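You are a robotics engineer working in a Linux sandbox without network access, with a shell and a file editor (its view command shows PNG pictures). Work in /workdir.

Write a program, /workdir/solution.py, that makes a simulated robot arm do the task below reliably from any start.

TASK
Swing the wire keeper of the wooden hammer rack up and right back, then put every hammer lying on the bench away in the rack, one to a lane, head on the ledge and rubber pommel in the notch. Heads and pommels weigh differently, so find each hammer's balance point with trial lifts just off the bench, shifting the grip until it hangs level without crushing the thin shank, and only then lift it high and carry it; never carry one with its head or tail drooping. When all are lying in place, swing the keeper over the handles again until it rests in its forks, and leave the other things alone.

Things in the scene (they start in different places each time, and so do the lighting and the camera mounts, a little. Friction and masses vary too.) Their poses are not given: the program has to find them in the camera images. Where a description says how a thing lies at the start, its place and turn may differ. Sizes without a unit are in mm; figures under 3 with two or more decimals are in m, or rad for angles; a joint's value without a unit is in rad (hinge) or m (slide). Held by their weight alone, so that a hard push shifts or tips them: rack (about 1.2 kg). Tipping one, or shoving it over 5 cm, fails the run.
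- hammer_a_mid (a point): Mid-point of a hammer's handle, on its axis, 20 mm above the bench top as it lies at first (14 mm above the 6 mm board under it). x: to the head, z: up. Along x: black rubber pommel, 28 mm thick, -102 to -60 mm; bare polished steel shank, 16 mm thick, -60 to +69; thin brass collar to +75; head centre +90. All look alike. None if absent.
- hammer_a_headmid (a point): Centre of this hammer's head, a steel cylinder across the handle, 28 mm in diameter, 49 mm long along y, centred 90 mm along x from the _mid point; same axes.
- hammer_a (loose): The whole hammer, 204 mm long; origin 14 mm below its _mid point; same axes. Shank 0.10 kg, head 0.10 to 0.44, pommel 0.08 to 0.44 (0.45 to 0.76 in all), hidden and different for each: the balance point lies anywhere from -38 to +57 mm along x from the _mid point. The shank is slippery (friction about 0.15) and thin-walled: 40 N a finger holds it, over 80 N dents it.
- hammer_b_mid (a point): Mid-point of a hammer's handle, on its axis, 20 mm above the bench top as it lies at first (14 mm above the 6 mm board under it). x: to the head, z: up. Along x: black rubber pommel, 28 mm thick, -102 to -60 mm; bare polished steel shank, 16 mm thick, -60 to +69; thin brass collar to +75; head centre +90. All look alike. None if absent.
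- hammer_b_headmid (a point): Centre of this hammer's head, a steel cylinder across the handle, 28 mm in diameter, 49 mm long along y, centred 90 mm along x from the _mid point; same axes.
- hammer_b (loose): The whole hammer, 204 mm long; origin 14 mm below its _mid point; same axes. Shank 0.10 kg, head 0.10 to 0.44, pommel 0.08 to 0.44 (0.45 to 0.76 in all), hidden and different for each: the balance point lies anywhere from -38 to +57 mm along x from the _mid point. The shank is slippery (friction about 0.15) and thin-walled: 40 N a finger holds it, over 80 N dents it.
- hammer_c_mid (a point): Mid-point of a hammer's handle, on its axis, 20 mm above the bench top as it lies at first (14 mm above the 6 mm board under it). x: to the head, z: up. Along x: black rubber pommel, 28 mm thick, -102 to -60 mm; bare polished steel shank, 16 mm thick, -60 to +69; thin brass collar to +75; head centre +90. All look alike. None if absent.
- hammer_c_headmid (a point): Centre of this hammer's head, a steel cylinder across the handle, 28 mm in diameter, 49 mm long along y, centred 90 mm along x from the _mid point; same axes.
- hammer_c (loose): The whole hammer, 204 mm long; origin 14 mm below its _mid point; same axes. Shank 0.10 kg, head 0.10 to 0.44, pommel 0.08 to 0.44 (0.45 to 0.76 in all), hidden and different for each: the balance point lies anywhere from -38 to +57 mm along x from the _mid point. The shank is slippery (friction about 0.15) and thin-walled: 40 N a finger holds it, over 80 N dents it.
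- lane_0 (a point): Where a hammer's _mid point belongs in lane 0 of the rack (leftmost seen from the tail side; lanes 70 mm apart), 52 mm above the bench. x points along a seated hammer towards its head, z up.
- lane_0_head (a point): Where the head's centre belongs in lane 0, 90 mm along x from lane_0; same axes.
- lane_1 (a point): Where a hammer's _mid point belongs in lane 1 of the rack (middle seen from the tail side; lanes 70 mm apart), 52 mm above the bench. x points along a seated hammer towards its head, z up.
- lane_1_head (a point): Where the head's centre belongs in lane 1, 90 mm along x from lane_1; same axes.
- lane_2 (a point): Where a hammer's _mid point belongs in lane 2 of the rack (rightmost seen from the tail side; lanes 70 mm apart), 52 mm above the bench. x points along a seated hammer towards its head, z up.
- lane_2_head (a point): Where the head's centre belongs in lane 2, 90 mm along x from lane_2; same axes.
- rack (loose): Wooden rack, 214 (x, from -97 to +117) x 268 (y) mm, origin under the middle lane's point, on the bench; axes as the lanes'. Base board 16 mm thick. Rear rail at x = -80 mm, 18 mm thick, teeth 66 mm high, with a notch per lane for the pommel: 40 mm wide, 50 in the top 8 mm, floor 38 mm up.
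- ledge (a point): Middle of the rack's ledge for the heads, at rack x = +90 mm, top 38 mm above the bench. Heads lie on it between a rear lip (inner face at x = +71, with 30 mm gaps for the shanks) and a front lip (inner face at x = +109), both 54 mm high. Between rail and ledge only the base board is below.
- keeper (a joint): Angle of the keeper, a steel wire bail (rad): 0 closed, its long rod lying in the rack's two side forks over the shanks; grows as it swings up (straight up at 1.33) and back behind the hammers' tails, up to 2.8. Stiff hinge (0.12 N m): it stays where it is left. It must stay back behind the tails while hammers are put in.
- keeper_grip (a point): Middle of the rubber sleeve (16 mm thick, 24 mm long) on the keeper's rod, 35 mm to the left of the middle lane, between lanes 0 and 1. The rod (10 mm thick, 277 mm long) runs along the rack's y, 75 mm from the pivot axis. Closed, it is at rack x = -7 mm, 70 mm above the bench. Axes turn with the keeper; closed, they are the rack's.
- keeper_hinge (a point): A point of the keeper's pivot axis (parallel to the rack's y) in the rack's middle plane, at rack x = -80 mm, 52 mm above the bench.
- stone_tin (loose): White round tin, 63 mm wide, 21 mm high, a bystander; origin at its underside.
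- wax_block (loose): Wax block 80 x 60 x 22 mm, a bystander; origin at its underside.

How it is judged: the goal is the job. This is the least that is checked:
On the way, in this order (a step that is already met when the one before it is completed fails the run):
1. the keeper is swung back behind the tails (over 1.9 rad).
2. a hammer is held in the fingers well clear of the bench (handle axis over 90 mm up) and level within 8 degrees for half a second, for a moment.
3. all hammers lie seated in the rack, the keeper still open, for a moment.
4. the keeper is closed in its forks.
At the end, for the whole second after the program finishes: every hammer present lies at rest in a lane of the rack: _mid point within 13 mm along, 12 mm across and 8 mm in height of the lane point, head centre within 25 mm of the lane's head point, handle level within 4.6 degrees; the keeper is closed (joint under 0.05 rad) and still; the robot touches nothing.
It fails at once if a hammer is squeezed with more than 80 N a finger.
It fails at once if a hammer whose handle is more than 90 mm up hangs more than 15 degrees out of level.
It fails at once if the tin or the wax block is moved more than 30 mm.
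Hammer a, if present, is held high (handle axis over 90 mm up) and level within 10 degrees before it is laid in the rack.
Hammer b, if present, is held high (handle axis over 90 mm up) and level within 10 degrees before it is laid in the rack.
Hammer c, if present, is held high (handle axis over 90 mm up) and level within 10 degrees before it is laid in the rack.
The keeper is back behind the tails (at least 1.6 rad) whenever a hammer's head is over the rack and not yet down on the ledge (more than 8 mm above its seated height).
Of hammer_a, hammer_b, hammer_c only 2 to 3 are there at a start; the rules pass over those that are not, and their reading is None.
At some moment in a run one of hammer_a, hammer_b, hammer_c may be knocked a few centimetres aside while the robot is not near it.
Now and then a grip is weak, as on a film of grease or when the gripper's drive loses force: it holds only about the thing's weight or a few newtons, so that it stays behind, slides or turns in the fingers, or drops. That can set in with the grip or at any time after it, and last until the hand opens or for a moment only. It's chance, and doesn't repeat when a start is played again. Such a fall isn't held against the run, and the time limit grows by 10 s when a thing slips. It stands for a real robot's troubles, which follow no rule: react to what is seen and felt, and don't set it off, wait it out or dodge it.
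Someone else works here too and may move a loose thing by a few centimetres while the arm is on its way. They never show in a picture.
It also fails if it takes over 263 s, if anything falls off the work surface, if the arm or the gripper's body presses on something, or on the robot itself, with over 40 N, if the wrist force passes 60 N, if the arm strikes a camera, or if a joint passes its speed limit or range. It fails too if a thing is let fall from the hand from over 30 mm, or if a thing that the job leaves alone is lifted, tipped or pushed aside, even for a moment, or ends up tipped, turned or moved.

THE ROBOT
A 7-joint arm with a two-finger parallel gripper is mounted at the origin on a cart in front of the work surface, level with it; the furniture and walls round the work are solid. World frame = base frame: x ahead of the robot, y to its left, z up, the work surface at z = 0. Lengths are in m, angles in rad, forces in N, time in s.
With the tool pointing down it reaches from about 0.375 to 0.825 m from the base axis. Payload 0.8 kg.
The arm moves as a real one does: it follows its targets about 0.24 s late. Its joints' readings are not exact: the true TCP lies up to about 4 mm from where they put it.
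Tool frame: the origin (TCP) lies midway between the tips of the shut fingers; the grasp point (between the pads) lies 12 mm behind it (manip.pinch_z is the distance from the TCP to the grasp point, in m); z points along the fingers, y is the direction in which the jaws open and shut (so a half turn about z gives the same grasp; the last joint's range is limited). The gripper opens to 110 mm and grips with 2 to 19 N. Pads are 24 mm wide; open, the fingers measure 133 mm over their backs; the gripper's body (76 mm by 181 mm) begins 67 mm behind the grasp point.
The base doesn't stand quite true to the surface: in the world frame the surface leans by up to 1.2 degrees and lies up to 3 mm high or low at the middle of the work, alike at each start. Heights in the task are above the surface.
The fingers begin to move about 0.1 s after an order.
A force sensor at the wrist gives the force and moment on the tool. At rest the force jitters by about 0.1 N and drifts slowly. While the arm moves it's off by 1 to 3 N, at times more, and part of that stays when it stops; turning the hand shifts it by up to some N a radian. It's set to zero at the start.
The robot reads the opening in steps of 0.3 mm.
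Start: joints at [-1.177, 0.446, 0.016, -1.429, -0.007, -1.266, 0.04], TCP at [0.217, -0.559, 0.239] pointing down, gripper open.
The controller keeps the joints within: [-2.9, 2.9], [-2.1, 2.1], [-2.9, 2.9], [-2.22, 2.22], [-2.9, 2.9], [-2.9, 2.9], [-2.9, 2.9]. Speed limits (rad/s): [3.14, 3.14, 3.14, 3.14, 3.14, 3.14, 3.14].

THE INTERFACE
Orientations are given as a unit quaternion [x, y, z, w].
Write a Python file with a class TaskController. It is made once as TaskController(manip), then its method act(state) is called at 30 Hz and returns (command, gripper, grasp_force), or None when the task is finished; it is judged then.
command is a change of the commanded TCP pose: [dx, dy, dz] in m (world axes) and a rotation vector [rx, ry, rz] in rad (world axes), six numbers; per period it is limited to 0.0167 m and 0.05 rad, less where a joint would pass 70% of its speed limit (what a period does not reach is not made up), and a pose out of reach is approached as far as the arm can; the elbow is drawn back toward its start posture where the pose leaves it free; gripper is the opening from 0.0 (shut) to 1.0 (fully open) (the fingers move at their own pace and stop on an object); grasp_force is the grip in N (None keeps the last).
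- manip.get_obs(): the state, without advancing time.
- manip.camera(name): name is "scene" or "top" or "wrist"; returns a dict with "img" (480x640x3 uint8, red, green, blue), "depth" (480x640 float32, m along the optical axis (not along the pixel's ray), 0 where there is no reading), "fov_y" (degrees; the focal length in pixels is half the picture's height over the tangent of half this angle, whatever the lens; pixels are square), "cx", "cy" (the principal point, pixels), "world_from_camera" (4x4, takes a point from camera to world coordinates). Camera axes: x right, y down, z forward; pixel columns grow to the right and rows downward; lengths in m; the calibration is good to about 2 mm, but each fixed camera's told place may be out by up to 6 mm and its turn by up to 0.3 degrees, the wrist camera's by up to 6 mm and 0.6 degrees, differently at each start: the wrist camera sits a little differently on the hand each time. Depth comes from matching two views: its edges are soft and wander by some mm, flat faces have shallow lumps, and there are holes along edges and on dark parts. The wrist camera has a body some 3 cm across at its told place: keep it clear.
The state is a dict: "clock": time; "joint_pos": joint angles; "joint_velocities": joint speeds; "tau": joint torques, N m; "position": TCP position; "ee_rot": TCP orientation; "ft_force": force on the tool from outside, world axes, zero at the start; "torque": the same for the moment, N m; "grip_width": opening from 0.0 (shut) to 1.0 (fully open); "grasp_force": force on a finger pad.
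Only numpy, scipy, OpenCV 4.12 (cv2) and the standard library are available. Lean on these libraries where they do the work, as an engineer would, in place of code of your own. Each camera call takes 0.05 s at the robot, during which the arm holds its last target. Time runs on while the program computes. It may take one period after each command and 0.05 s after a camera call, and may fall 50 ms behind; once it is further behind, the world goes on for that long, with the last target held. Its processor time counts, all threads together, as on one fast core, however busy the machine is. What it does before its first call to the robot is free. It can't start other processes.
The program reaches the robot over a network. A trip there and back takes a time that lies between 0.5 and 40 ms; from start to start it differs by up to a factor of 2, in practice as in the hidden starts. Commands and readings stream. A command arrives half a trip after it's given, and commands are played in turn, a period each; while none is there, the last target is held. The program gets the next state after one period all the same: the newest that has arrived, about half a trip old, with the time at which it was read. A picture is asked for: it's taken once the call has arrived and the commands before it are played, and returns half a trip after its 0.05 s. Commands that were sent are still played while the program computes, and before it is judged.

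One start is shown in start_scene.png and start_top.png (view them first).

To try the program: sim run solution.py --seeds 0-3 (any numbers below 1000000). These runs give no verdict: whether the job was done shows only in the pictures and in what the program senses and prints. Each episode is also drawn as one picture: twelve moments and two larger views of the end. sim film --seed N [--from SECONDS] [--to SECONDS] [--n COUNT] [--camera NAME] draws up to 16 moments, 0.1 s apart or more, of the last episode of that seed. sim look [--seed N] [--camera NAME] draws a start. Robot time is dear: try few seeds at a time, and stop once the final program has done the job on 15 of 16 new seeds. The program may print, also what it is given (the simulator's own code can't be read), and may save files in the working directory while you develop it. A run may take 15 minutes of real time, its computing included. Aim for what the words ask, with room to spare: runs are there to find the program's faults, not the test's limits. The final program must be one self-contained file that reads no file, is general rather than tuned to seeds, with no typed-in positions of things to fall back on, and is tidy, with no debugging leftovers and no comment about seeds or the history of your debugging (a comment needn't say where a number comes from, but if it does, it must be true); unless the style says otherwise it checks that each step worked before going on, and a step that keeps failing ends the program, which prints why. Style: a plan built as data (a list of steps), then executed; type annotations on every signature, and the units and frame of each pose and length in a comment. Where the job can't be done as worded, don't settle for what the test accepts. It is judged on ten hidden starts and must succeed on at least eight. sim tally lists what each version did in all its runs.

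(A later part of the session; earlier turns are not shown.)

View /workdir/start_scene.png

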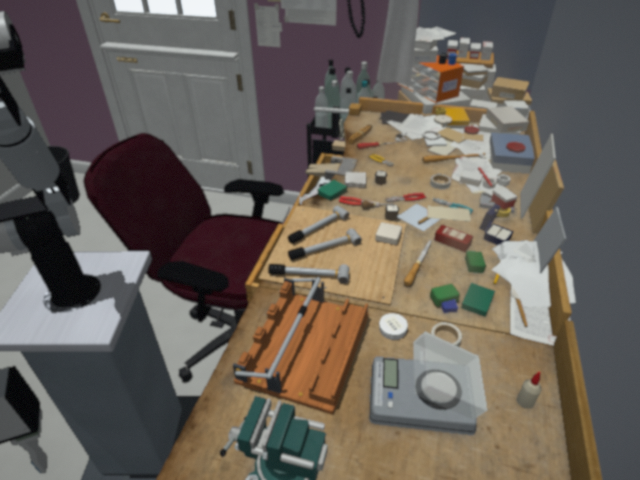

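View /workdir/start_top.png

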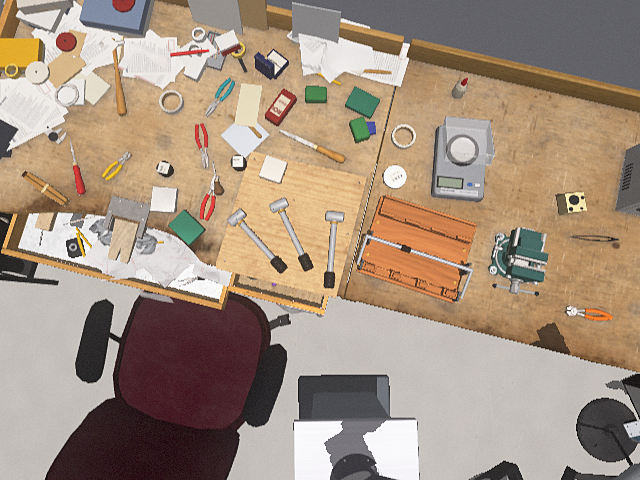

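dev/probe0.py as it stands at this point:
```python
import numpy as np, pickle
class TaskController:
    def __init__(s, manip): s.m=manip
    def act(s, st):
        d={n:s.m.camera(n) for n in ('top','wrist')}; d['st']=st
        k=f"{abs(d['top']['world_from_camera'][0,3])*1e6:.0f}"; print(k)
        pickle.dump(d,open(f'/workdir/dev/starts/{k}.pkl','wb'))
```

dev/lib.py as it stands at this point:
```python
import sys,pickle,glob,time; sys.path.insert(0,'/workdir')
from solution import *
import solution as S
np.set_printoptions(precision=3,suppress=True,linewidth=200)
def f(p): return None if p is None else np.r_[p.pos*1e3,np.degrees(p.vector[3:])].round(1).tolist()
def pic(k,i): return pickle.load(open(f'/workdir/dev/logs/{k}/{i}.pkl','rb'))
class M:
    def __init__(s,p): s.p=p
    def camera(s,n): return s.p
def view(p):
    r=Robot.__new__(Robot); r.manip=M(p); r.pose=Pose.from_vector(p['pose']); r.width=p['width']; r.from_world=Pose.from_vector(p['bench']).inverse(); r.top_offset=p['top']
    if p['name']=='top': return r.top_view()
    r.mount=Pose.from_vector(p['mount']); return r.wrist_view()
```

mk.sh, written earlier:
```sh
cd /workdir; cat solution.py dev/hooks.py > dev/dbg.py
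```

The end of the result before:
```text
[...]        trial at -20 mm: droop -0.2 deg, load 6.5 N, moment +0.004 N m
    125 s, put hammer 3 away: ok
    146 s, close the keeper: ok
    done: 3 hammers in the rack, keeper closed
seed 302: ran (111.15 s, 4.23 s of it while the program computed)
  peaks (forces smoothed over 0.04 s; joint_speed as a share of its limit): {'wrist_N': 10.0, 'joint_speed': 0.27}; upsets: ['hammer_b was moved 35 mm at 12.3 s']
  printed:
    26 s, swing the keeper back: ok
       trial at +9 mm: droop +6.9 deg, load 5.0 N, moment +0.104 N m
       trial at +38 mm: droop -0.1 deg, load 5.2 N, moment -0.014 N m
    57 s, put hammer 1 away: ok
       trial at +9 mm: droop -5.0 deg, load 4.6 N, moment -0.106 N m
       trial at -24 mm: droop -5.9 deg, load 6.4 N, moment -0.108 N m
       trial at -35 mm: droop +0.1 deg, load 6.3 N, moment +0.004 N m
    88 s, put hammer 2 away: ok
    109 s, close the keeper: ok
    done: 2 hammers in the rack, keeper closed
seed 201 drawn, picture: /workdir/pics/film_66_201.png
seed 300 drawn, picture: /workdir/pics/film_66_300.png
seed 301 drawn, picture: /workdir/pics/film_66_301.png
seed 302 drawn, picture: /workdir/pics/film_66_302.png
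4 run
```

```bash
cd /workdir; sh dev/mk.sh; sed 's/r.clock>258/r.clock>125/' dev/dbg.py > dev/dbg2.py; sim run dev/dbg2.py --seeds 201 > dev/out.txt; k=$(grep -oP '^    log \K\d+' dev/out.txt); echo $k; sed -n '/hammer 1 away/,$p' dev/logs/$k/ev.txt | cut -c1-190; sim run dev/probe0.py --seeds 300 | head -4
```

```text
452377
  62.0 PRINT 62 s, put hammer 1 away: ok
  65.3 find_hammers hammers_in pic 21 [[607.5, 71.4, 20.6, 13.2, 0.4, -0.7], [623.9, 121.7, 25.4, 22.6, -2.7, -90.9]]
  68.0 track_hammer relocate pic 22 ([624.3, 121.5, 25.7, 22.2, -2.9, -88.9], 'hand', [-9.3, 11.7, -27.8, -0.5, -0.1, -71.8])
  72.3 track_hammer look_in_hand pic 23 ([625.5, 121.6, 35.4, 22.5, -8.2, -88.8], 'hand', [-8.3, 0.3, 8.9, -1.3, -5.1, -71.5])
  72.3 PRINT    trial at +8 mm: droop -5.1 deg, load 5.7 N, moment -0.103 N m
  74.0 track_hammer relocate pic 24 ([628.4, 122.2, 25.9, 22.3, -2.8, -89.5], 'hand', [-5.5, -0.2, 9.8, 0.2, 0.1, -72.3])
  77.5 track_hammer look_in_hand pic 25 ([627.7, 121.5, 35.7, 22.4, -3.9, -89.5], 'hand', [17.6, -0.1, 9.3, -0.3, -1.0, -72.3])
  77.5 PRINT    trial at -18 mm: droop -1.1 deg, load 6.5 N, moment -0.067 N m
  79.1 track_hammer relocate pic 26 ([629.4, 122.2, 25.9, 22.1, -3.2, -89.5], 'hand', [18.6, 1.0, 9.4, -0.2, -0.2, -72.3])
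  82.7 track_hammer look_in_hand pic 27 ([629.4, 121.7, 35.9, 22.0, -3.4, -89.5], 'hand', [27.5, 0.1, 9.2, -0.2, -0.0, -72.3])
  82.7 PRINT    trial at -28 mm: droop -0.1 deg, load 6.4 N, moment +0.007 N m
  84.7 track_hammer look_in_hand pic 28 ([629.3, 121.6, 118.4, 22.0, -0.1, -89.5], 'hand', [27.6, -0.0, 9.2, -0.2, -0.1, -72.3])
  88.1 track_hammer look_in_hand pic 29 ([537.7, -168.6, 117.1, -18.7, 0.1, -47.1], 'hand', [27.6, -0.2, 9.3, -0.2, -0.0, -72.3])
  88.1 find_rack carry pic 29 [538.5, -168.9, 2.1, -18.8, 0.0, 0.0]
  89.3 track_hammer look_in_hand pic 30 ([538.3, -169.1, 104.6, -18.7, -0.1, -47.1], 'hand', [27.2, -0.1, 9.2, -0.1, -0.0, -72.3])
  95.3 find_rack survey pic 31 [538.2, -168.8, 1.7, -18.8, 0.0, 0.0]
  95.3 find_keeper survey pic 31 2.717
  95.3 find_hammers hammers_in pic 31 [[560.6, -101.1, 52.8, -18.7, 0.2, -0.5], [535.3, -174.1, 56.4, -19.0, -2.0, -19.5]]
  95.3 find_hammers hammers_in pic 32 [[611.2, 73.8, 14.2, 13.8, -0.6, -0.4], [559.8, -101.0, 45.4, -18.1, -1.4, 7.1], [536.4, -170.1, 56.2, -16.3, -6.4, 91.4]]
  95.3 PRINT 95 s, put hammer 2 away: the survey afterwards did not show it done
  97.6 find_hammers hammers_in pic 33 [[535.5, -173.7, 56.6, -19.2, -1.9, -18.6], [560.9, -101.3, 52.9, -18.6, 0.4, -0.4]]
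  99.6 track_hammer relocate pic 34 ([536.0, -175.0, 57.2, -19.5, -2.2, -18.6], 'hand', [27.0, 11.4, -28.0, -0.9, -1.9, -1.3])
 103.8 track_hammer look_in_hand pic 35 ([535.7, -175.6, 68.0, -19.3, -2.5, -18.6], 'hand', [26.3, -0.2, 10.8, -0.6, -2.4, -1.4])
 103.8 PRINT    trial at -26 mm: droop -0.3 deg, load 6.7 N, moment +0.052 N m
 105.5 track_hammer relocate pic 36 ([537.2, -175.2, 57.3, -19.4, -2.3, -18.6], 'hand', [27.1, 1.3, 10.9, -0.4, -2.0, -1.3])
 108.9 track_hammer look_in_hand pic 37 ([537.2, -175.1, 68.5, -19.2, -8.1, -18.5], 'hand', [19.6, -0.8, 11.3, -2.2, -7.8, -1.2])
 108.9 PRINT    trial at -20 mm: droop -5.7 deg, load 7.8 N, moment +0.006 N m
 110.7 track_hammer relocate pic 38 ([539.7, -176.2, 57.2, -19.5, -2.2, -18.6], 'hand', [22.2, 2.6, 11.0, -0.8, -2.0, -1.2])
 113.7 track_hammer look_in_hand pic 39 ([539.9, -176.0, 67.4, -19.3, -2.5, -18.5], 'hand', [22.0, -0.2, 10.4, -0.5, -2.4, -1.3])
 113.7 PRINT    trial at -22 mm: droop -0.2 deg, load 6.5 N, moment -0.037 N m
 115.1 track_hammer relocate pic 40 ([541.9, -176.5, 60.2, -19.1, -4.2, -18.6], 'hand', [23.1, 0.6, 11.2, -1.0, -4.2, -1.2])
 118.5 track_hammer look_in_hand pic 41 ([542.0, -177.2, 70.5, -19.3, -4.3, -18.6], 'hand', [27.2, -0.0, 9.4, -0.2, 0.1, -1.4])
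 118.5 PRINT    trial at -27 mm: droop -0.0 deg, load 6.5 N, moment -0.009 N m
 119.6 track_hammer look_in_hand pic 42 ([541.9, -177.6, 78.3, -19.2, -0.2, -18.6], 'hand', [27.0, -0.1, 9.4, -0.1, -0.0, -1.4])
 120.9 track_hammer look_in_hand pic 43 ([542.1, -177.4, 118.4, -19.3, -0.0, -18.6], 'hand', [27.2, -0.1, 9.4, -0.1, 0.0, -1.4])
 122.4 track_hammer look_in_hand pic 44 ([538.6, -169.0, 118.9, -18.8, -0.1, -1.4], 'hand', [27.2, -0.1, 9.4, -0.2, 0.0, -1.4])
 122.4 find_rack carry pic 44 [538.6, -169.1, 2.0, -18.8, 0.0, 0.0]
 123.7 track_hammer look_in_hand pic 45 ([538.7, -169.4, 91.7, -18.6, -0.0, -1.4], 'hand', [27.2, -0.1, 9.4, -0.1, 0.1, -1.4])
seed 300: ran (1.47 s)
  peaks (forces smoothed over 0.04 s; joint_speed as a share of its limit): {'wrist_N': 0.1, 'joint_speed': 0.0}
  printed:
    458854
```

```bash
cd /workdir/dev; OMP_NUM_THREADS=1 python3 - <<'E'
from lib import *
d=pickle.load(open('starts/458854.pkl','rb'));c=d['top'];B,h=measure_bench(c); cl=Cloud.of(c,(B.inverse()*camera_pose(c)).raised(-h),1)
o=S.looks_like_hammer
def ll(cloud,pose):
    local = pose.local(cloud.points); on=np.abs(hammer_distance(local))<.004; (x,y,_),dark=local[on].T,cloud.dark[on]; head=x>.076
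    r=o(cloud,pose); st=(len(x),*[round(float(m.mean()),3) for m in (abs(x)<.055,dark&(x<-.06),head&(y>.011),head&(y<-.011))])
    if V: print(f(pose),r,st)
    A.append((*st,pose.pos[2],abs(np.sin(pose.roll))))
    return r
S.looks_like_hammer=ll;V=1;A=[]
print(len(find_hammers(cl)))
cv2.imwrite('o.png',cv2.resize(c['img'][160:320,200:400,::-1],None,fx=4,fy=4,interpolation=cv2.INTER_CUBIC))
V=0;A=[]
for g in sorted(glob.glob('starts/*')):
    d=pickle.load(open(g,'rb'));c=d['top'];B,h=measure_bench(c); find_hammers(Cloud.of(c,(B.inverse()*camera_pose(c)).raised(-h),1))
A=np.array(A);A=A[A[:,5]<.03];print(len(A),np.percentile(A,[0,5,50,100],axis=0))
E
```

View /workdir/dev/o.png

```text
[608.9, 149.6, 15.0, 26.7, 1.2, 2.8] True (499, 0.403, 0.263, 0.046, 0.1)
[567.3, 235.1, 13.2, 58.1, 0.2, 8.7] True (461, 0.397, 0.249, 0.039, 0.091)
2
63 [[461.      0.352   0.2     0.032   0.034   0.012   0.002]
 [499.1     0.366   0.215   0.043   0.049   0.013   0.008]
 [531.      0.391   0.249   0.072   0.086   0.015   0.094]
 [585.      0.419   0.278   0.135   0.133   0.016   0.489]]
```

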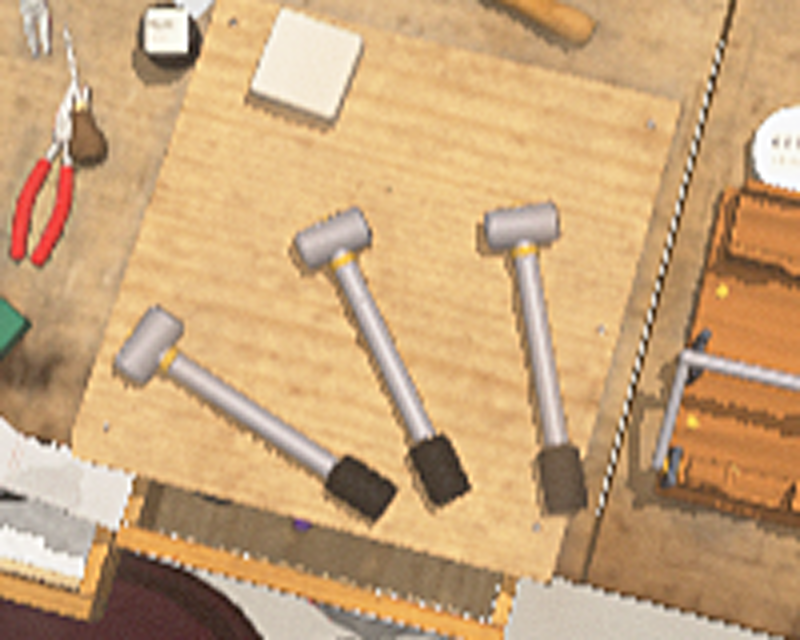

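```bash
cd /workdir && md5sum solution.py && sed -n 1,480p solution.py
```

```bash
cd /workdir && cat dev/ev0.py dev/ev2.py dev/lib.py dev/ed.py dev/mk.sh; sim tally
```

```text
4877e0288b9a79e70e27ce0457818c58  solution.py
"""Put the hammers on the bench away in the rack, each carried at its balance point.

Units: m, rad, N, s unless a comment says otherwise.
Frames:
  world   the robot's base frame.
  bench   the world frame tilted so that z is normal to the bench top, which is z = 0.
          Every position, pose and force is in this frame unless a comment names another.
  hammer  origin at the handle's mid-point, x to the head, y along the head.
  rack    origin on the bench under the middle lane's point, x to the ledge, z up.
  hand    origin at the TCP, x to the wrist camera's side, y along the jaws' travel,
          z up the fingers (the tool frame, turned half a turn about x).
"""
from __future__ import annotations

from collections import deque
from dataclasses import dataclass, field, replace
from typing import Any, Callable, Generator, Optional, Sequence

import cv2
import numpy as np
from scipy import ndimage
from scipy.optimize import least_squares
from scipy.spatial.transform import Rotation

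Array = np.ndarray
Motion = Generator[None, None, Any]  # yields once per control period

PERIOD = 1 / 30                      # s
UP = np.array([0.0, 0.0, 1.0])
REACH = (0.375, 0.825)               # m from the base axis, tool down

# Hammer (m, hammer frame).
SHANK_RADIUS = 0.008
END_RADIUS = 0.014                   # of the head and of the pommel
POMMEL_X = (-0.102, -0.060)
HEAD_X = 0.090
HEAD_HALF_LENGTH = 0.0245
LYING_Z = 0.020                      # bench frame: its axis as it lies on the board

# Rack (m, rack frame).
LANES_Y = (0.070, 0.0, -0.070)
SEAT_Z = 0.052                       # a seated hammer's axis
RACK_BLOCKS = np.array(              # the wood, as upright blocks: x from, to, y from, to, top
    [(-0.097, 0.117, -0.134, 0.134, 0.016),     # base board
     (-0.089, -0.071, -0.125, 0.125, 0.038),    # rear rail
     (0.063, 0.117, -0.125, 0.125, 0.038),      # ledge
     (0.109, 0.117, -0.125, 0.125, 0.054)]      # front lip
    + [(-0.089, -0.071, y - 0.015, y + 0.015, 0.058) for y in (-0.105, -0.035, 0.035, 0.105)]  # teeth
    + [(-0.087, -0.073, y - 0.011, y + 0.011, 0.066) for y in (-0.107, -0.035, 0.035, 0.107)]
    + [(0.063, 0.071, y - 0.020, y + 0.020, 0.054)                                    # rear lip
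       for y in (-0.105, -0.035, 0.035, 0.105)])

# Keeper (m, rack frame; rad).
HINGE = np.array([-0.080, 0.035, 0.052])    # the pivot axis, abreast of the sleeve
KEEPER_ARM = 0.075
KEEPER_UPRIGHT = 1.33
KEEPER_REST = np.pi / 2 - KEEPER_UPRIGHT    # the arm's slope at joint angle 0
ROD_RADIUS = 0.005
ROD_HALF_LENGTH = 0.139
SLEEVE_RADIUS = 0.008

# Hand (m, hand frame).
FULL_OPENING = 0.110
PAD_CENTRES = np.array([[0.0, 0.0555, 0.0203],   # middle of each open pad's face
                        [0.0, -0.0555, 0.0203]])


class StepFailed(Exception):
    """A step's check did not pass; the message says why."""


# ---------------------------------------------------------------- geometry

def wrap(angle: float) -> float:
    """The angle (rad) brought into -pi..pi."""
    return (angle + np.pi) % (2 * np.pi) - np.pi


@dataclass(frozen=True)
class Pose:
    """A frame's origin (m) and its z-y-x angles (rad). Positive pitch dips the x axis."""
    pos: Array
    yaw: float = 0.0
    pitch: float = 0.0
    roll: float = 0.0

    @staticmethod
    def of(pos: Array, matrix: Array) -> Pose:
        return Pose(pos, *Rotation.from_matrix(matrix).as_euler("ZYX"))

    @staticmethod
    def from_vector(vector: Array) -> Pose:
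        return Pose(vector[:3].copy(), *vector[3:])

    @property
    def vector(self) -> Array:
        return np.r_[self.pos, self.yaw, self.pitch, self.roll]

    @property
    def matrix(self) -> Array:
        return Rotation.from_euler("ZYX", [self.yaw, self.pitch, self.roll]).as_matrix()

    def place(self, points: Any) -> Array:
        """Points (m) of this frame, in its parent frame."""
        return np.asarray(points) @ self.matrix.T + self.pos

    def local(self, points: Array) -> Array:
        """Points (m) of the parent frame, in this frame."""
        return (points - self.pos) @ self.matrix

    def inverse(self) -> Pose:
        return Pose.of(self.local(np.zeros(3)), self.matrix.T)

    def __mul__(self, child: Pose) -> Pose:
        return Pose.of(self.place(child.pos), self.matrix @ child.matrix)

    def at_height(self, z: float) -> Pose:
        return replace(self, pos=np.r_[self.pos[:2], z])

    def raised(self, dz: float) -> Pose:
        return replace(self, pos=self.pos + dz * UP)

    def upright(self) -> Pose:
        return Pose(self.pos, self.yaw)


def cylinder_distance(points: Array, axis: int, centre: Sequence[float], radius: float,
                      half_length: float) -> Array:
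    """Signed distance (m) of points to a cylinder along a coordinate axis."""
    offset = points - centre
    along = np.abs(offset[:, axis]) - half_length
    across = np.linalg.norm(np.delete(offset, axis, axis=1), axis=1) - radius
    return (np.hypot(np.maximum(along, 0), np.maximum(across, 0))
            + np.minimum(np.maximum(along, across), 0))


def hammer_distance(points: Array) -> Array:
    """Signed distance (m) of points (hammer frame) to the hammer's surface."""
    return np.min([
        cylinder_distance(points, 0, (0, 0, 0), SHANK_RADIUS, HEAD_X),
        cylinder_distance(points, 0, (np.mean(POMMEL_X), 0, 0), END_RADIUS, np.ptp(POMMEL_X) / 2),
        cylinder_distance(points, 1, (HEAD_X, 0, 0), END_RADIUS, HEAD_HALF_LENGTH)], axis=0)


def rack_distance(points: Array) -> Array:
    """Signed distance (m) of points (rack frame) to the rack's wood."""
    excess = np.concatenate([np.maximum(RACK_BLOCKS[:, [0, 2]] - points[:, None, :2],
                                        points[:, None, :2] - RACK_BLOCKS[:, [1, 3]]),
                             points[:, None, 2:] - RACK_BLOCKS[:, 4:]], axis=2)
    outside = np.linalg.norm(np.maximum(excess, 0), axis=2)
    return (outside + np.minimum(excess.max(axis=2), 0)).min(axis=1)


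def sleeve_point(angle: float) -> Array:
    """Middle of the keeper's sleeve (m, rack frame) at a joint angle (rad)."""
    slope = KEEPER_REST + angle
    return HINGE + KEEPER_ARM * np.array([np.cos(slope), 0.0, np.sin(slope)])


def keeper_wire(angle: float) -> Array:
    """Points (m, rack frame) along the keeper's rod and its two side arms at a joint angle (rad)."""
    tip, left = sleeve_point(angle) * [1, 0, 1], np.array([0.0, ROD_HALF_LENGTH, 0.0])
    arm = np.linspace(HINGE * [1, 0, 1], tip, 12)
    return np.r_[arm + left, np.linspace(tip + left, tip - left, 40), arm - left]


def grid(xs: Sequence[float], ys: Sequence[float]) -> Array:
    """All (x, y) pairs, one to a row."""
    return np.stack(np.meshgrid(xs, ys), axis=-1).reshape(-1, 2)


def thin(points: Array, count: int) -> Array:
    """At most `count` rows, evenly spread."""
    return points[np.linspace(0, len(points) - 1, min(count, len(points))).astype(int)]


# ---------------------------------------------------------------- vision

def pixel_rays(shot: dict, columns: Array, rows: Array) -> Array:
    """Rays through pixels (camera frame), scaled to unit depth."""
    focal = shot["img"].shape[0] / 2 / np.tan(np.radians(shot["fov_y"]) / 2)
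    return np.stack([(columns - shot["cx"]) / focal, (rows - shot["cy"]) / focal,
                     np.ones(np.shape(rows))], axis=-1)


def warmth(image: Array) -> Array:
    """Red against blue per pixel, -1..1: wood is warm, steel neutral, the pads cold."""
    red, blue = image[..., 0].astype(np.float32), image[..., 2].astype(np.float32)
    return (red - blue) / (red + blue + 10)


def camera_pose(shot: dict) -> Pose:
    """The camera's told pose in the world frame."""
    matrix = shot["world_from_camera"]
    return Pose.of(matrix[:3, 3], matrix[:3, :3])


@dataclass(frozen=True)
class Cloud:
    """Coloured points (m) seen by a camera."""
    points: Array
    neutral: Array   # per point: steel or rubber, not wood
    dark: Array      # per point: rubber, which looks black or dull brown

    @staticmethod
    def of(shot: dict, camera: Pose, stride: int) -> Cloud:
        """Every stride-th pixel; small holes in the depth take the nearest depth around them."""
        depth = shot["depth"]
        around = cv2.erode(np.where(depth > 0, depth, np.float32(9.0)), np.ones((5, 5), np.uint8))
        depth = np.where(depth > 0, depth, around)[::stride, ::stride]
        image = shot["img"][::stride, ::stride]
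        rows, columns = np.nonzero(depth < 3.0)
        rays = pixel_rays(shot, columns * stride, rows * stride)
        colours = image[rows, columns]
        value = colours.max(axis=1)
        lit = np.percentile(value[::7], 75)
        dark = (value < 0.5 * lit) & (colours[:, 0].astype(int) - colours[:, 2] < 0.16 * lit)
        return Cloud(camera.place(rays * depth[rows, columns, None]),
                     (warmth(colours) < 0.10) | dark, dark)

    def where(self, keep: Array) -> Cloud:
        return Cloud(self.points[keep], self.neutral[keep], self.dark[keep])


class PlanView:
    """A cloud seen from straight above: per cell its height (m) and its shares of colours."""
    CELL = 0.003  # m

    def __init__(self, cloud: Cloud) -> None:
        radius = np.hypot(*cloud.points[:, :2].T)
        cloud = cloud.where((radius > REACH[0] - 0.1) & (radius < REACH[1] + 0.15)
                            & (cloud.points[:, 2] > -0.02) & (cloud.points[:, 2] < 0.125))
        if len(cloud.points) < 500:
            raise StepFailed("the camera does not see the bench")
        self.origin = cloud.points[:, :2].min(axis=0) - 4 * self.CELL
        cells = np.rint((cloud.points[:, :2] - self.origin) / self.CELL).astype(int)
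        self.shape = tuple(cells.max(axis=0) + 5)
        index = np.ravel_multi_index(cells.T, self.shape)

        def total(values: Array) -> Array:
            sums = np.bincount(index, values, np.prod(self.shape)).reshape(self.shape)
            return cv2.GaussianBlur(sums.astype(np.float32), (3, 3), 0.6).ravel()

        count = total(np.ones(len(index)))
        self.seen = count > 0.05
        count = np.maximum(count, 1e-6)
        raised = cloud.points[:, 2] > 0.010
        self.height = total(cloud.points[:, 2]) / count
        self.wood = total(~cloud.neutral) / count
        self.dark = total(cloud.dark & raised) / count
        self.neutral = total(cloud.neutral & raised) / count

    def centres(self, mask: Array, stride: int) -> Array:
        """Centres (m, x and y) of every stride-th cell that is set in a mask."""
        cells = np.argwhere(mask.reshape(self.shape)[::stride, ::stride])
        return self.origin + cells * stride * self.CELL

    def cells(self, anchors: Array, yaw: float, probes: Array) -> Array:
        """Indices [anchor, probe] of the cells under probes (m) turned by yaw about each anchor."""
        turned = probes @ np.array([[np.cos(yaw), np.sin(yaw)], [-np.sin(yaw), np.cos(yaw)]])
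        cells = np.rint((anchors[:, None] + turned - self.origin) / self.CELL).astype(int)
        return np.ravel_multi_index((cells[..., 0], cells[..., 1]), self.shape, mode="clip")


def measure_bench(shot: dict) -> tuple[Pose, float]:
    """The bench frame in the world frame, and the height (m) at which this camera sees the top."""
    points = Cloud.of(shot, camera_pose(shot), 4).points
    radius = np.hypot(points[:, 0], points[:, 1])
    points = points[(radius > REACH[0]) & (radius < 1.0) & (np.abs(points[:, 2]) < 0.025)]
    if len(points) < 200:
        raise StepFailed("the top camera does not see the bench")
    middle = np.array([np.mean(REACH), 0.0, 0.0])
    terms = np.c_[(points - middle)[:, :2], np.ones(len(points))]
    slope_x, slope_y, height = least_squares(
        lambda plane: terms @ plane - points[:, 2], np.zeros(3), loss="cauchy", f_scale=0.002).x
    tilt = Pose(np.zeros(3), 0.0, -slope_x, slope_y)
    return replace(tilt, pos=middle - tilt.place(middle)), height


def measure_wrist_mount(shot: dict, told: Pose) -> Pose:
    """The wrist camera's pose (hand frame), shifted so that it sees the open pads where they are."""
    cold = -cv2.blur(warmth(shot["img"]), (3, 3))
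    fingers = (shot["depth"] > 0.1) & (shot["depth"] < 0.2)
    if fingers.sum() < 2000:
        raise StepFailed("the wrist camera does not see the fingers")
    near = cv2.dilate(fingers.astype(np.uint8), np.ones((15, 15), np.uint8)) > 0
    blue = near & (cold > np.median(cold[fingers]) + 0.08)
    _, _, stats, centroids = cv2.connectedComponentsWithStats(blue.astype(np.uint8))
    largest = 1 + np.argsort(-stats[1:, cv2.CC_STAT_AREA])[:2]
    if len(largest) < 2 or stats[largest, cv2.CC_STAT_AREA].min() < 1500:
        raise StepFailed("the wrist camera does not see both pads")
    pixels = centroids[largest][np.argsort(centroids[largest, 0])]
    rays = pixel_rays(shot, pixels[:, 0], pixels[:, 1])

    def miss(pos: Array) -> Array:
        pads = replace(told, pos=pos).local(PAD_CENTRES)
        return (pads / pads[:, 2:] - rays)[:, :2].ravel()

    pos = least_squares(miss, told.pos).x
    if np.linalg.norm(pos - told.pos) > 0.015:
        raise StepFailed("the pads are not where the wrist camera should see them")
    return replace(told, pos=pos)


def fit_pose(points: Array, distance: Callable[[Array], Array], guess: Pose,
             gates: Sequence[float], count: int) -> tuple[Pose, int]:
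    """Fit a shape to the points within each gate (m) of it in turn; also counts the points on it."""
    pull = np.array([0.1, 0.1, 0.1, 0.01, 0.01, 0.01])  # holds what the points leave free
    pose = guess
    points = points[np.linalg.norm(points - guess.pos, axis=1) < 0.2]
    points = thin(points, 12 * count)
    for gate in gates:
        near = thin(points[np.abs(distance(pose.local(points))) < gate], count)
        if len(near) < 30:
            return pose, 0

        def residuals(vector: Array) -> Array:
            return np.r_[distance(Pose.from_vector(vector).local(near)),
                         pull * (vector - guess.vector)]

        pose = Pose.from_vector(least_squares(
            residuals, pose.vector, loss="cauchy", f_scale=gate / 4, x_scale=1e-3 / pull,
            ftol=1e-3, max_nfev=10).x)
    return pose, int(np.sum(np.abs(distance(pose.local(points))) < gates[-1]))


def find_rack(cloud: Cloud, near: Optional[Pose] = None) -> Pose:
    """The rack's pose, by its relief: anywhere in reach, or within 8 cm of an earlier pose."""
    view = PlanView(cloud)
    probes = np.r_[grid([-0.08, 0.067], np.linspace(-0.12, 0.12, 25)),          # teeth and lip
                   grid([-0.055, -0.035, 0.02, 0.04, 0.09], [-0.144, -0.12, 0.12, 0.144]),  # sides
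                   grid([-0.115, -0.06, 0.0, 0.052, 0.082, 0.1, 0.13], np.linspace(-0.1, 0.1, 7))]
    over = np.all((probes[:, None] > RACK_BLOCKS[:, [0, 2]])
                  & (probes[:, None] < RACK_BLOCKS[:, [1, 3]]), axis=2)
    floor = 0.0 if near is None else max(near.pos[2], 0.0)
    relief = floor + (over * RACK_BLOCKS[:, 4]).max(axis=1)
    wood = view.seen & (view.wood > 0.5)
    if near is None:
        anchors = view.centres(wood & (np.abs(view.height - 0.018) < 0.008), 2)
        yaws = np.radians(np.arange(-180, 180, 5))
    else:
        steps = np.arange(-0.078, 0.08, 0.006)
        anchors = near.pos[:2] + grid(steps, steps)
        yaws = near.yaw + np.radians(np.arange(-24, 25, 4))
    if len(anchors) == 0:
        raise StepFailed("the rack is not in view")
    scores = []
    for yaw in yaws:
        cells = view.cells(anchors, yaw, probes)
        match = np.exp(-((view.height[cells] - relief) / 0.009) ** 2)
        scores.append(np.where(wood[cells], match, 0.4).mean(axis=1))
    turn, spot = np.unravel_index(np.argmax(scores), np.shape(scores))
    if scores[turn][spot] < 0.5:
        raise StepFailed("the rack is not in view")
    guess = Pose(np.r_[anchors[spot], floor], yaws[turn])
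    points = cloud.points[~cloud.neutral & (cloud.points[:, 2] > floor + 0.009)]
    # The broad flat faces fix only the height, so most of their points are left out.
    flat = np.abs(points[:, 2, None] - floor - RACK_BLOCKS[:2, 4]).min(axis=1) < 0.006
    points = np.r_[thin(points[flat], 2 * np.sum(~flat) + 1), points[~flat]]
    pose, support = fit_pose(points, rack_distance, guess, (0.009, 0.005, 0.003), 900)
    if support < 400 or abs(pose.pos[2]) > 0.012 or np.hypot(pose.pitch, pose.roll) > 0.06:
        raise StepFailed("what is in view does not fit the rack")
    return pose.upright()


def looks_like_hammer(cloud: Cloud, pose: Pose) -> bool:
    """Whether the shank, the dark pommel and the whole head are seen at a pose."""
    local = pose.local(cloud.points)
    on_it = np.abs(hammer_distance(local)) < 0.004
    (x, y, _), dark = local[on_it].T, cloud.dark[on_it]
    head = x > HEAD_X - END_RADIUS
    ends = [head & (y > 0.011), head & (y < -0.011)]
    if abs(np.sin(pose.roll)) > 0.5:  # standing on end, the head shows only its upper half
        ends = [ends[0] | ends[1]] * 2
    parts = [np.abs(x) < 0.055, dark & (x < POMMEL_X[1]), *ends]
    return len(x) > 100 and all(part.mean() > share
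                                for part, share in zip(parts, (0.15, 0.06, 0.025, 0.025)))


def find_hammers(cloud: Cloud) -> list[Pose]:
    """Poses of all hammers in view: a black pommel, a thin steel shank and a steel head in a row."""
    view = PlanView(cloud)
    pommel_x = np.mean(POMMEL_X)
    shank_xs = np.linspace(-0.05, 0.06, 10)
    clear = 1 - view.neutral
    parts = [  # a layer of the view, and the probes (m, hammer frame) at which it should be set
        (view.neutral, grid(shank_xs, [-0.003, 0.003])),
        (view.neutral, grid([HEAD_X - 0.006, HEAD_X + 0.006], [-0.018, -0.010, 0.0, 0.010, 0.018])),
        (view.dark, grid(pommel_x + np.linspace(-0.017, 0.017, 5), [-0.008, 0.0, 0.008])),
        (clear, grid(shank_xs, [-0.017, 0.017])),
        (clear, np.r_[grid([-0.111, 0.113], [-0.006, 0.006]), grid([HEAD_X], [-0.033, 0.033])])]
    anchors = view.centres(view.dark > 0.6, 1)  # where a pommel's middle may be
    if len(anchors) == 0:
        return []
    yaws = np.radians(np.arange(-180, 180, 2))
    scores = np.zeros((len(yaws), len(anchors)))
    for row, yaw in zip(scores, yaws):
        alive, score = np.arange(len(anchors)), np.ones(len(anchors))
        for layer, probes in parts:
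            share = layer[view.cells(anchors[alive], yaw, probes - [pommel_x, 0])].mean(axis=1)
            score = score * share
            keep = (score > 0.2) & (share > 0.4)
            alive, score = alive[keep], score[keep]
        row[alive] = score
    cloud = cloud.where(cloud.neutral)
    found = []  # (pose, points on it)
    span = HEAD_X - pommel_x
    while scores.max() > 0:
        turn, spot = np.unravel_index(np.argmax(scores), scores.shape)
        anchor, yaw = anchors[spot], yaws[turn]
        scores[:, np.linalg.norm(anchors - anchor, axis=1) < 0.022] = 0
        tail_z, head_z = view.height[view.cells(anchor[None], yaw, grid([0, span], [0]))[0]]
        fits = []
        for roll, head_top in ((0.0, END_RADIUS), (np.pi / 2, HEAD_HALF_LENGTH)):  # lying, on end
            pitch = np.arctan2(tail_z - END_RADIUS - head_z + head_top, span)
            pommel = Pose(np.r_[anchor, tail_z - END_RADIUS], yaw, pitch, roll)
            guess = replace(pommel, pos=pommel.place([-pommel_x, 0, 0]))
            fits.append(fit_pose(cloud.points, hammer_distance, guess, (0.010, 0.004), 500))
        found.append(max(fits, key=lambda fit: fit[1]))
    hammers: list[Pose] = []
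    for pose, _ in sorted(found, key=lambda fit: -fit[1]):
        if is_new(pose, hammers) and looks_like_hammer(cloud, pose):
            hammers.append(pose)
    return hammers


def is_new(hammer: Pose, known: Sequence[Pose]) -> bool:
    """Whether a hammer is none of the known ones, either way round, as seen from above."""
    ends = np.outer([-0.05, 0.05], [1, 0, 0])
    gaps = [hammer.place(ends) - other.place(way * ends) for other in known for way in (1, -1)]
    return all(np.hypot(gap[:, 0], gap[:, 1]).max() > 0.025 for gap in gaps)


def track_hammer(cloud: Cloud, guess: Pose, pivot_x: float) -> Optional[Pose]:
    """A hammer close to a guessed pose, perhaps sunk or tipped about pivot_x (m, hammer frame)."""
    points = cloud.points[cloud.neutral]
    points = points[np.linalg.norm(guess.local(points) * [0.3, 1, 0.5], axis=1) < 0.05]
    if len(points) < 100:
        return None

    def best(poses: list[Pose], count: int) -> Pose:
        sample = thin(points, count)
        return min(poses, key=lambda pose: np.minimum(
            np.abs(hammer_distance(pose.local(sample))), 0.004).sum())

    pivot = np.array([pivot_x, 0.0, 0.0])
    pose = best([guess * Pose(pivot - sunk * UP, 0.0, pitch) * Pose(-pivot)
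                 for sunk in (0.0, 0.005, 0.010) for pitch in np.radians(np.arange(-28, 29, 4))], 400)
    pose, _ = fit_pose(points, hammer_distance, pose, (0.008,), 600)
    # Only the ends fix it lengthwise, and little of them may be in view.
    pose = best([pose * Pose(np.array([slid, 0.0, 0.0]))
                 for slid in sorted(np.linspace(-0.04, 0.04, 41), key=abs)], 3000)
    pose, _ = fit_pose(points, hammer_distance, pose, (0.005, 0.003), 900)
    local = pose.local(points)
    distance = hammer_distance(local)
    xs = local[np.abs(distance) < 0.002, 0]
    if len(xs) < max(300, 0.6 * np.sum(distance < 0.012)):
        return None
    an_end = np.sum((xs < POMMEL_X[1] + 0.002) | (xs > HEAD_X - END_RADIUS)) > 30
    whole_shank = np.ptp(np.percentile(xs, [2, 98])) > 0.118
    if not (an_end or whole_shank):
        return None
    head_seen = np.sum(xs > HEAD_X) > 150  # nothing else shows the roll
    return pose if head_seen else replace(pose, roll=guess.roll)


def find_sleeve(cloud: Cloud, expected: Pose) -> Optional[Array]:
    """Middle (m) of the keeper's sleeve, if it is seen close to its expected pose (rack's axes)."""
    def distance(points: Array) -> Array:
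        return np.minimum(cylinder_distance(points, 1, (0, 0, 0), SLEEVE_RADIUS, 0.012),
                          cylinder_distance(points, 1, (0, 0, 0), ROD_RADIUS, 0.05))

    pose, _ = fit_pose(cloud.points[cloud.neutral], distance, expected, (0.007, 0.003), 500)
    rubber = np.abs(distance(pose.local(cloud.points[cloud.dark]))) < 0.003
    close = np.linalg.norm(pose.pos - expected.pos) < 0.007
    return pose.pos if close and rubber.sum() > 60 else None


def head_lean(hammer: Pose) -> float:
    """The head's tilt (rad) about the handle; one standing on end counts as leaning to the left."""
```

```text
from lib import *
for g in sorted(glob.glob('starts/*')):
    d=pickle.load(open(g,'rb'));c=d['top'];B,h=measure_bench(c); cl=Cloud.of(c,(B.inverse()*camera_pose(c)).raised(-h),1)
    r=find_rack(cl);t=time.time();hs=find_hammers(cl);print(g[7:13],f(r)[:4],len(hs),[f(x)[2:] for x in hs],round(time.time()-t,2))
from lib import *
import re
P=lambda v:Pose(np.array(v[:3])/1e3,*np.radians(v[3:]))
for d in sorted(glob.glob('logs/*/')):
    k=d.split('/')[1]; j=Job.__new__(Job); out=[]
    for l in open(d+'ev.txt').read().splitlines():
        m=re.match(r'\s*(\S+) (\S+) (\S+) pic (\d+) (.*)',l)
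        if not m: continue
        if m[2]=='find_rack': j.rack=P(eval(m[5]))
        if m[2]=='find_keeper': j.keeper=float(m[5])
        if m[2]=='find_hammers' and m[3]!='first_look':
            p=pic(k,m[4]); h=j.hammers_in(view(p))
            out.append(p['name'][0]+''.join('S' if seated_lane(x,j.rack) is not None else 'r' if over_rack(x,j.rack) else 'b' if x.pos[2]<.03 else '?' for x in h))
    print(k,' '.join(out))
import sys,pickle,glob,time; sys.path.insert(0,'/workdir')
from solution import *
import solution as S
np.set_printoptions(precision=3,suppress=True,linewidth=200)
def f(p): return None if p is None else np.r_[p.pos*1e3,np.degrees(p.vector[3:])].round(1).tolist()
def pic(k,i): return pickle.load(open(f'/workdir/dev/logs/{k}/{i}.pkl','rb'))
class M:
    def __init__(s,p): s.p=p
    def camera(s,n): return s.p
def view(p):
    r=Robot.__new__(Robot); r.manip=M(p); r.pose=Pose.from_vector(p['pose']); r.width=p['width']; r.from_world=Pose.from_vector(p['bench']).inverse(); r.top_offset=p['top']
    if p['name']=='top': return r.top_view()
    r.mount=Pose.from_vector(p['mount']); return r.wrist_view()
def edit(pairs,fn='/workdir/solution.py'):
    s=open(fn).read()
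    for a,b in pairs:
        assert s.count(a)==1,(s.count(a),a)
        s=s.replace(a,b)
    open(fn,'w').write(s)
def between(a,b,fn='/workdir/solution.py'):
    s=open(fn).read(); i=s.index(a); return s[i:s.index(b,i)]
cd /workdir; cat solution.py dev/hooks.py > dev/dbg.py
versions 1-5: 10 runs
version 6, dev/dbg.py: 3 runs, on seeds 1-3; peak wrist force 19 N, highest fall 0 mm, largest shift of a thing to be left alone 0 mm
version 7, dev/dbg.py: 4 runs, on seeds 1,3-5; peak wrist force 12 N, highest fall 0 mm, largest shift of a thing to be left alone 0 mm
version 8, dev/inj.py: 4 runs, on seeds 6-9; peak wrist force 16 N, highest fall 41 mm, largest shift of a thing to be left alone 0 mm
version 9, dev/probe0.py: 21 runs, on seeds 10-29,300; peak wrist force 0 N, highest fall 0 mm, largest shift of a thing to be left alone 0 mm
version 10, dev/inj.py: 4 runs, on seeds 6-7,9-10; peak wrist force 31 N, highest fall 67 mm, largest shift of a thing to be left alone 0 mm
version 11, dev/inj.py: 4 runs, on seeds 6-7,10-11; peak wrist force 30 N, highest fall 69 mm, largest shift of a thing to be left alone 0 mm
version 12, dev/inj.py: 4 runs, on seeds 6-7,12-13; peak wrist force 33 N, highest fall 34 mm, largest shift of a thing to be left alone 0 mm
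version 13, solution.py: 4 runs, on seeds 13,100-102; peak wrist force 12 N, highest fall 0 mm, largest shift of a thing to be left alone 0 mm
version 14, dev/dbg.py: 1 runs, on seeds 101; peak wrist force 15 N, highest fall 0 mm, largest shift of a thing to be left alone 0 mm
version 15, solution.py: 4 runs, on seeds 200-203; peak wrist force 11 N, highest fall 1 mm, largest shift of a thing to be left alone 0 mm
version 16, solution.py as it stands: 4 runs, on seeds 201,300-302; peak wrist force 18 N, highest fall 0 mm, largest shift of a thing to be left alone 0 mm
version 17, dev/dbg2.py: 1 runs, on seeds 201; peak wrist force 9 N, highest fall 0 mm, largest shift of a thing to be left alone 0 mm
```

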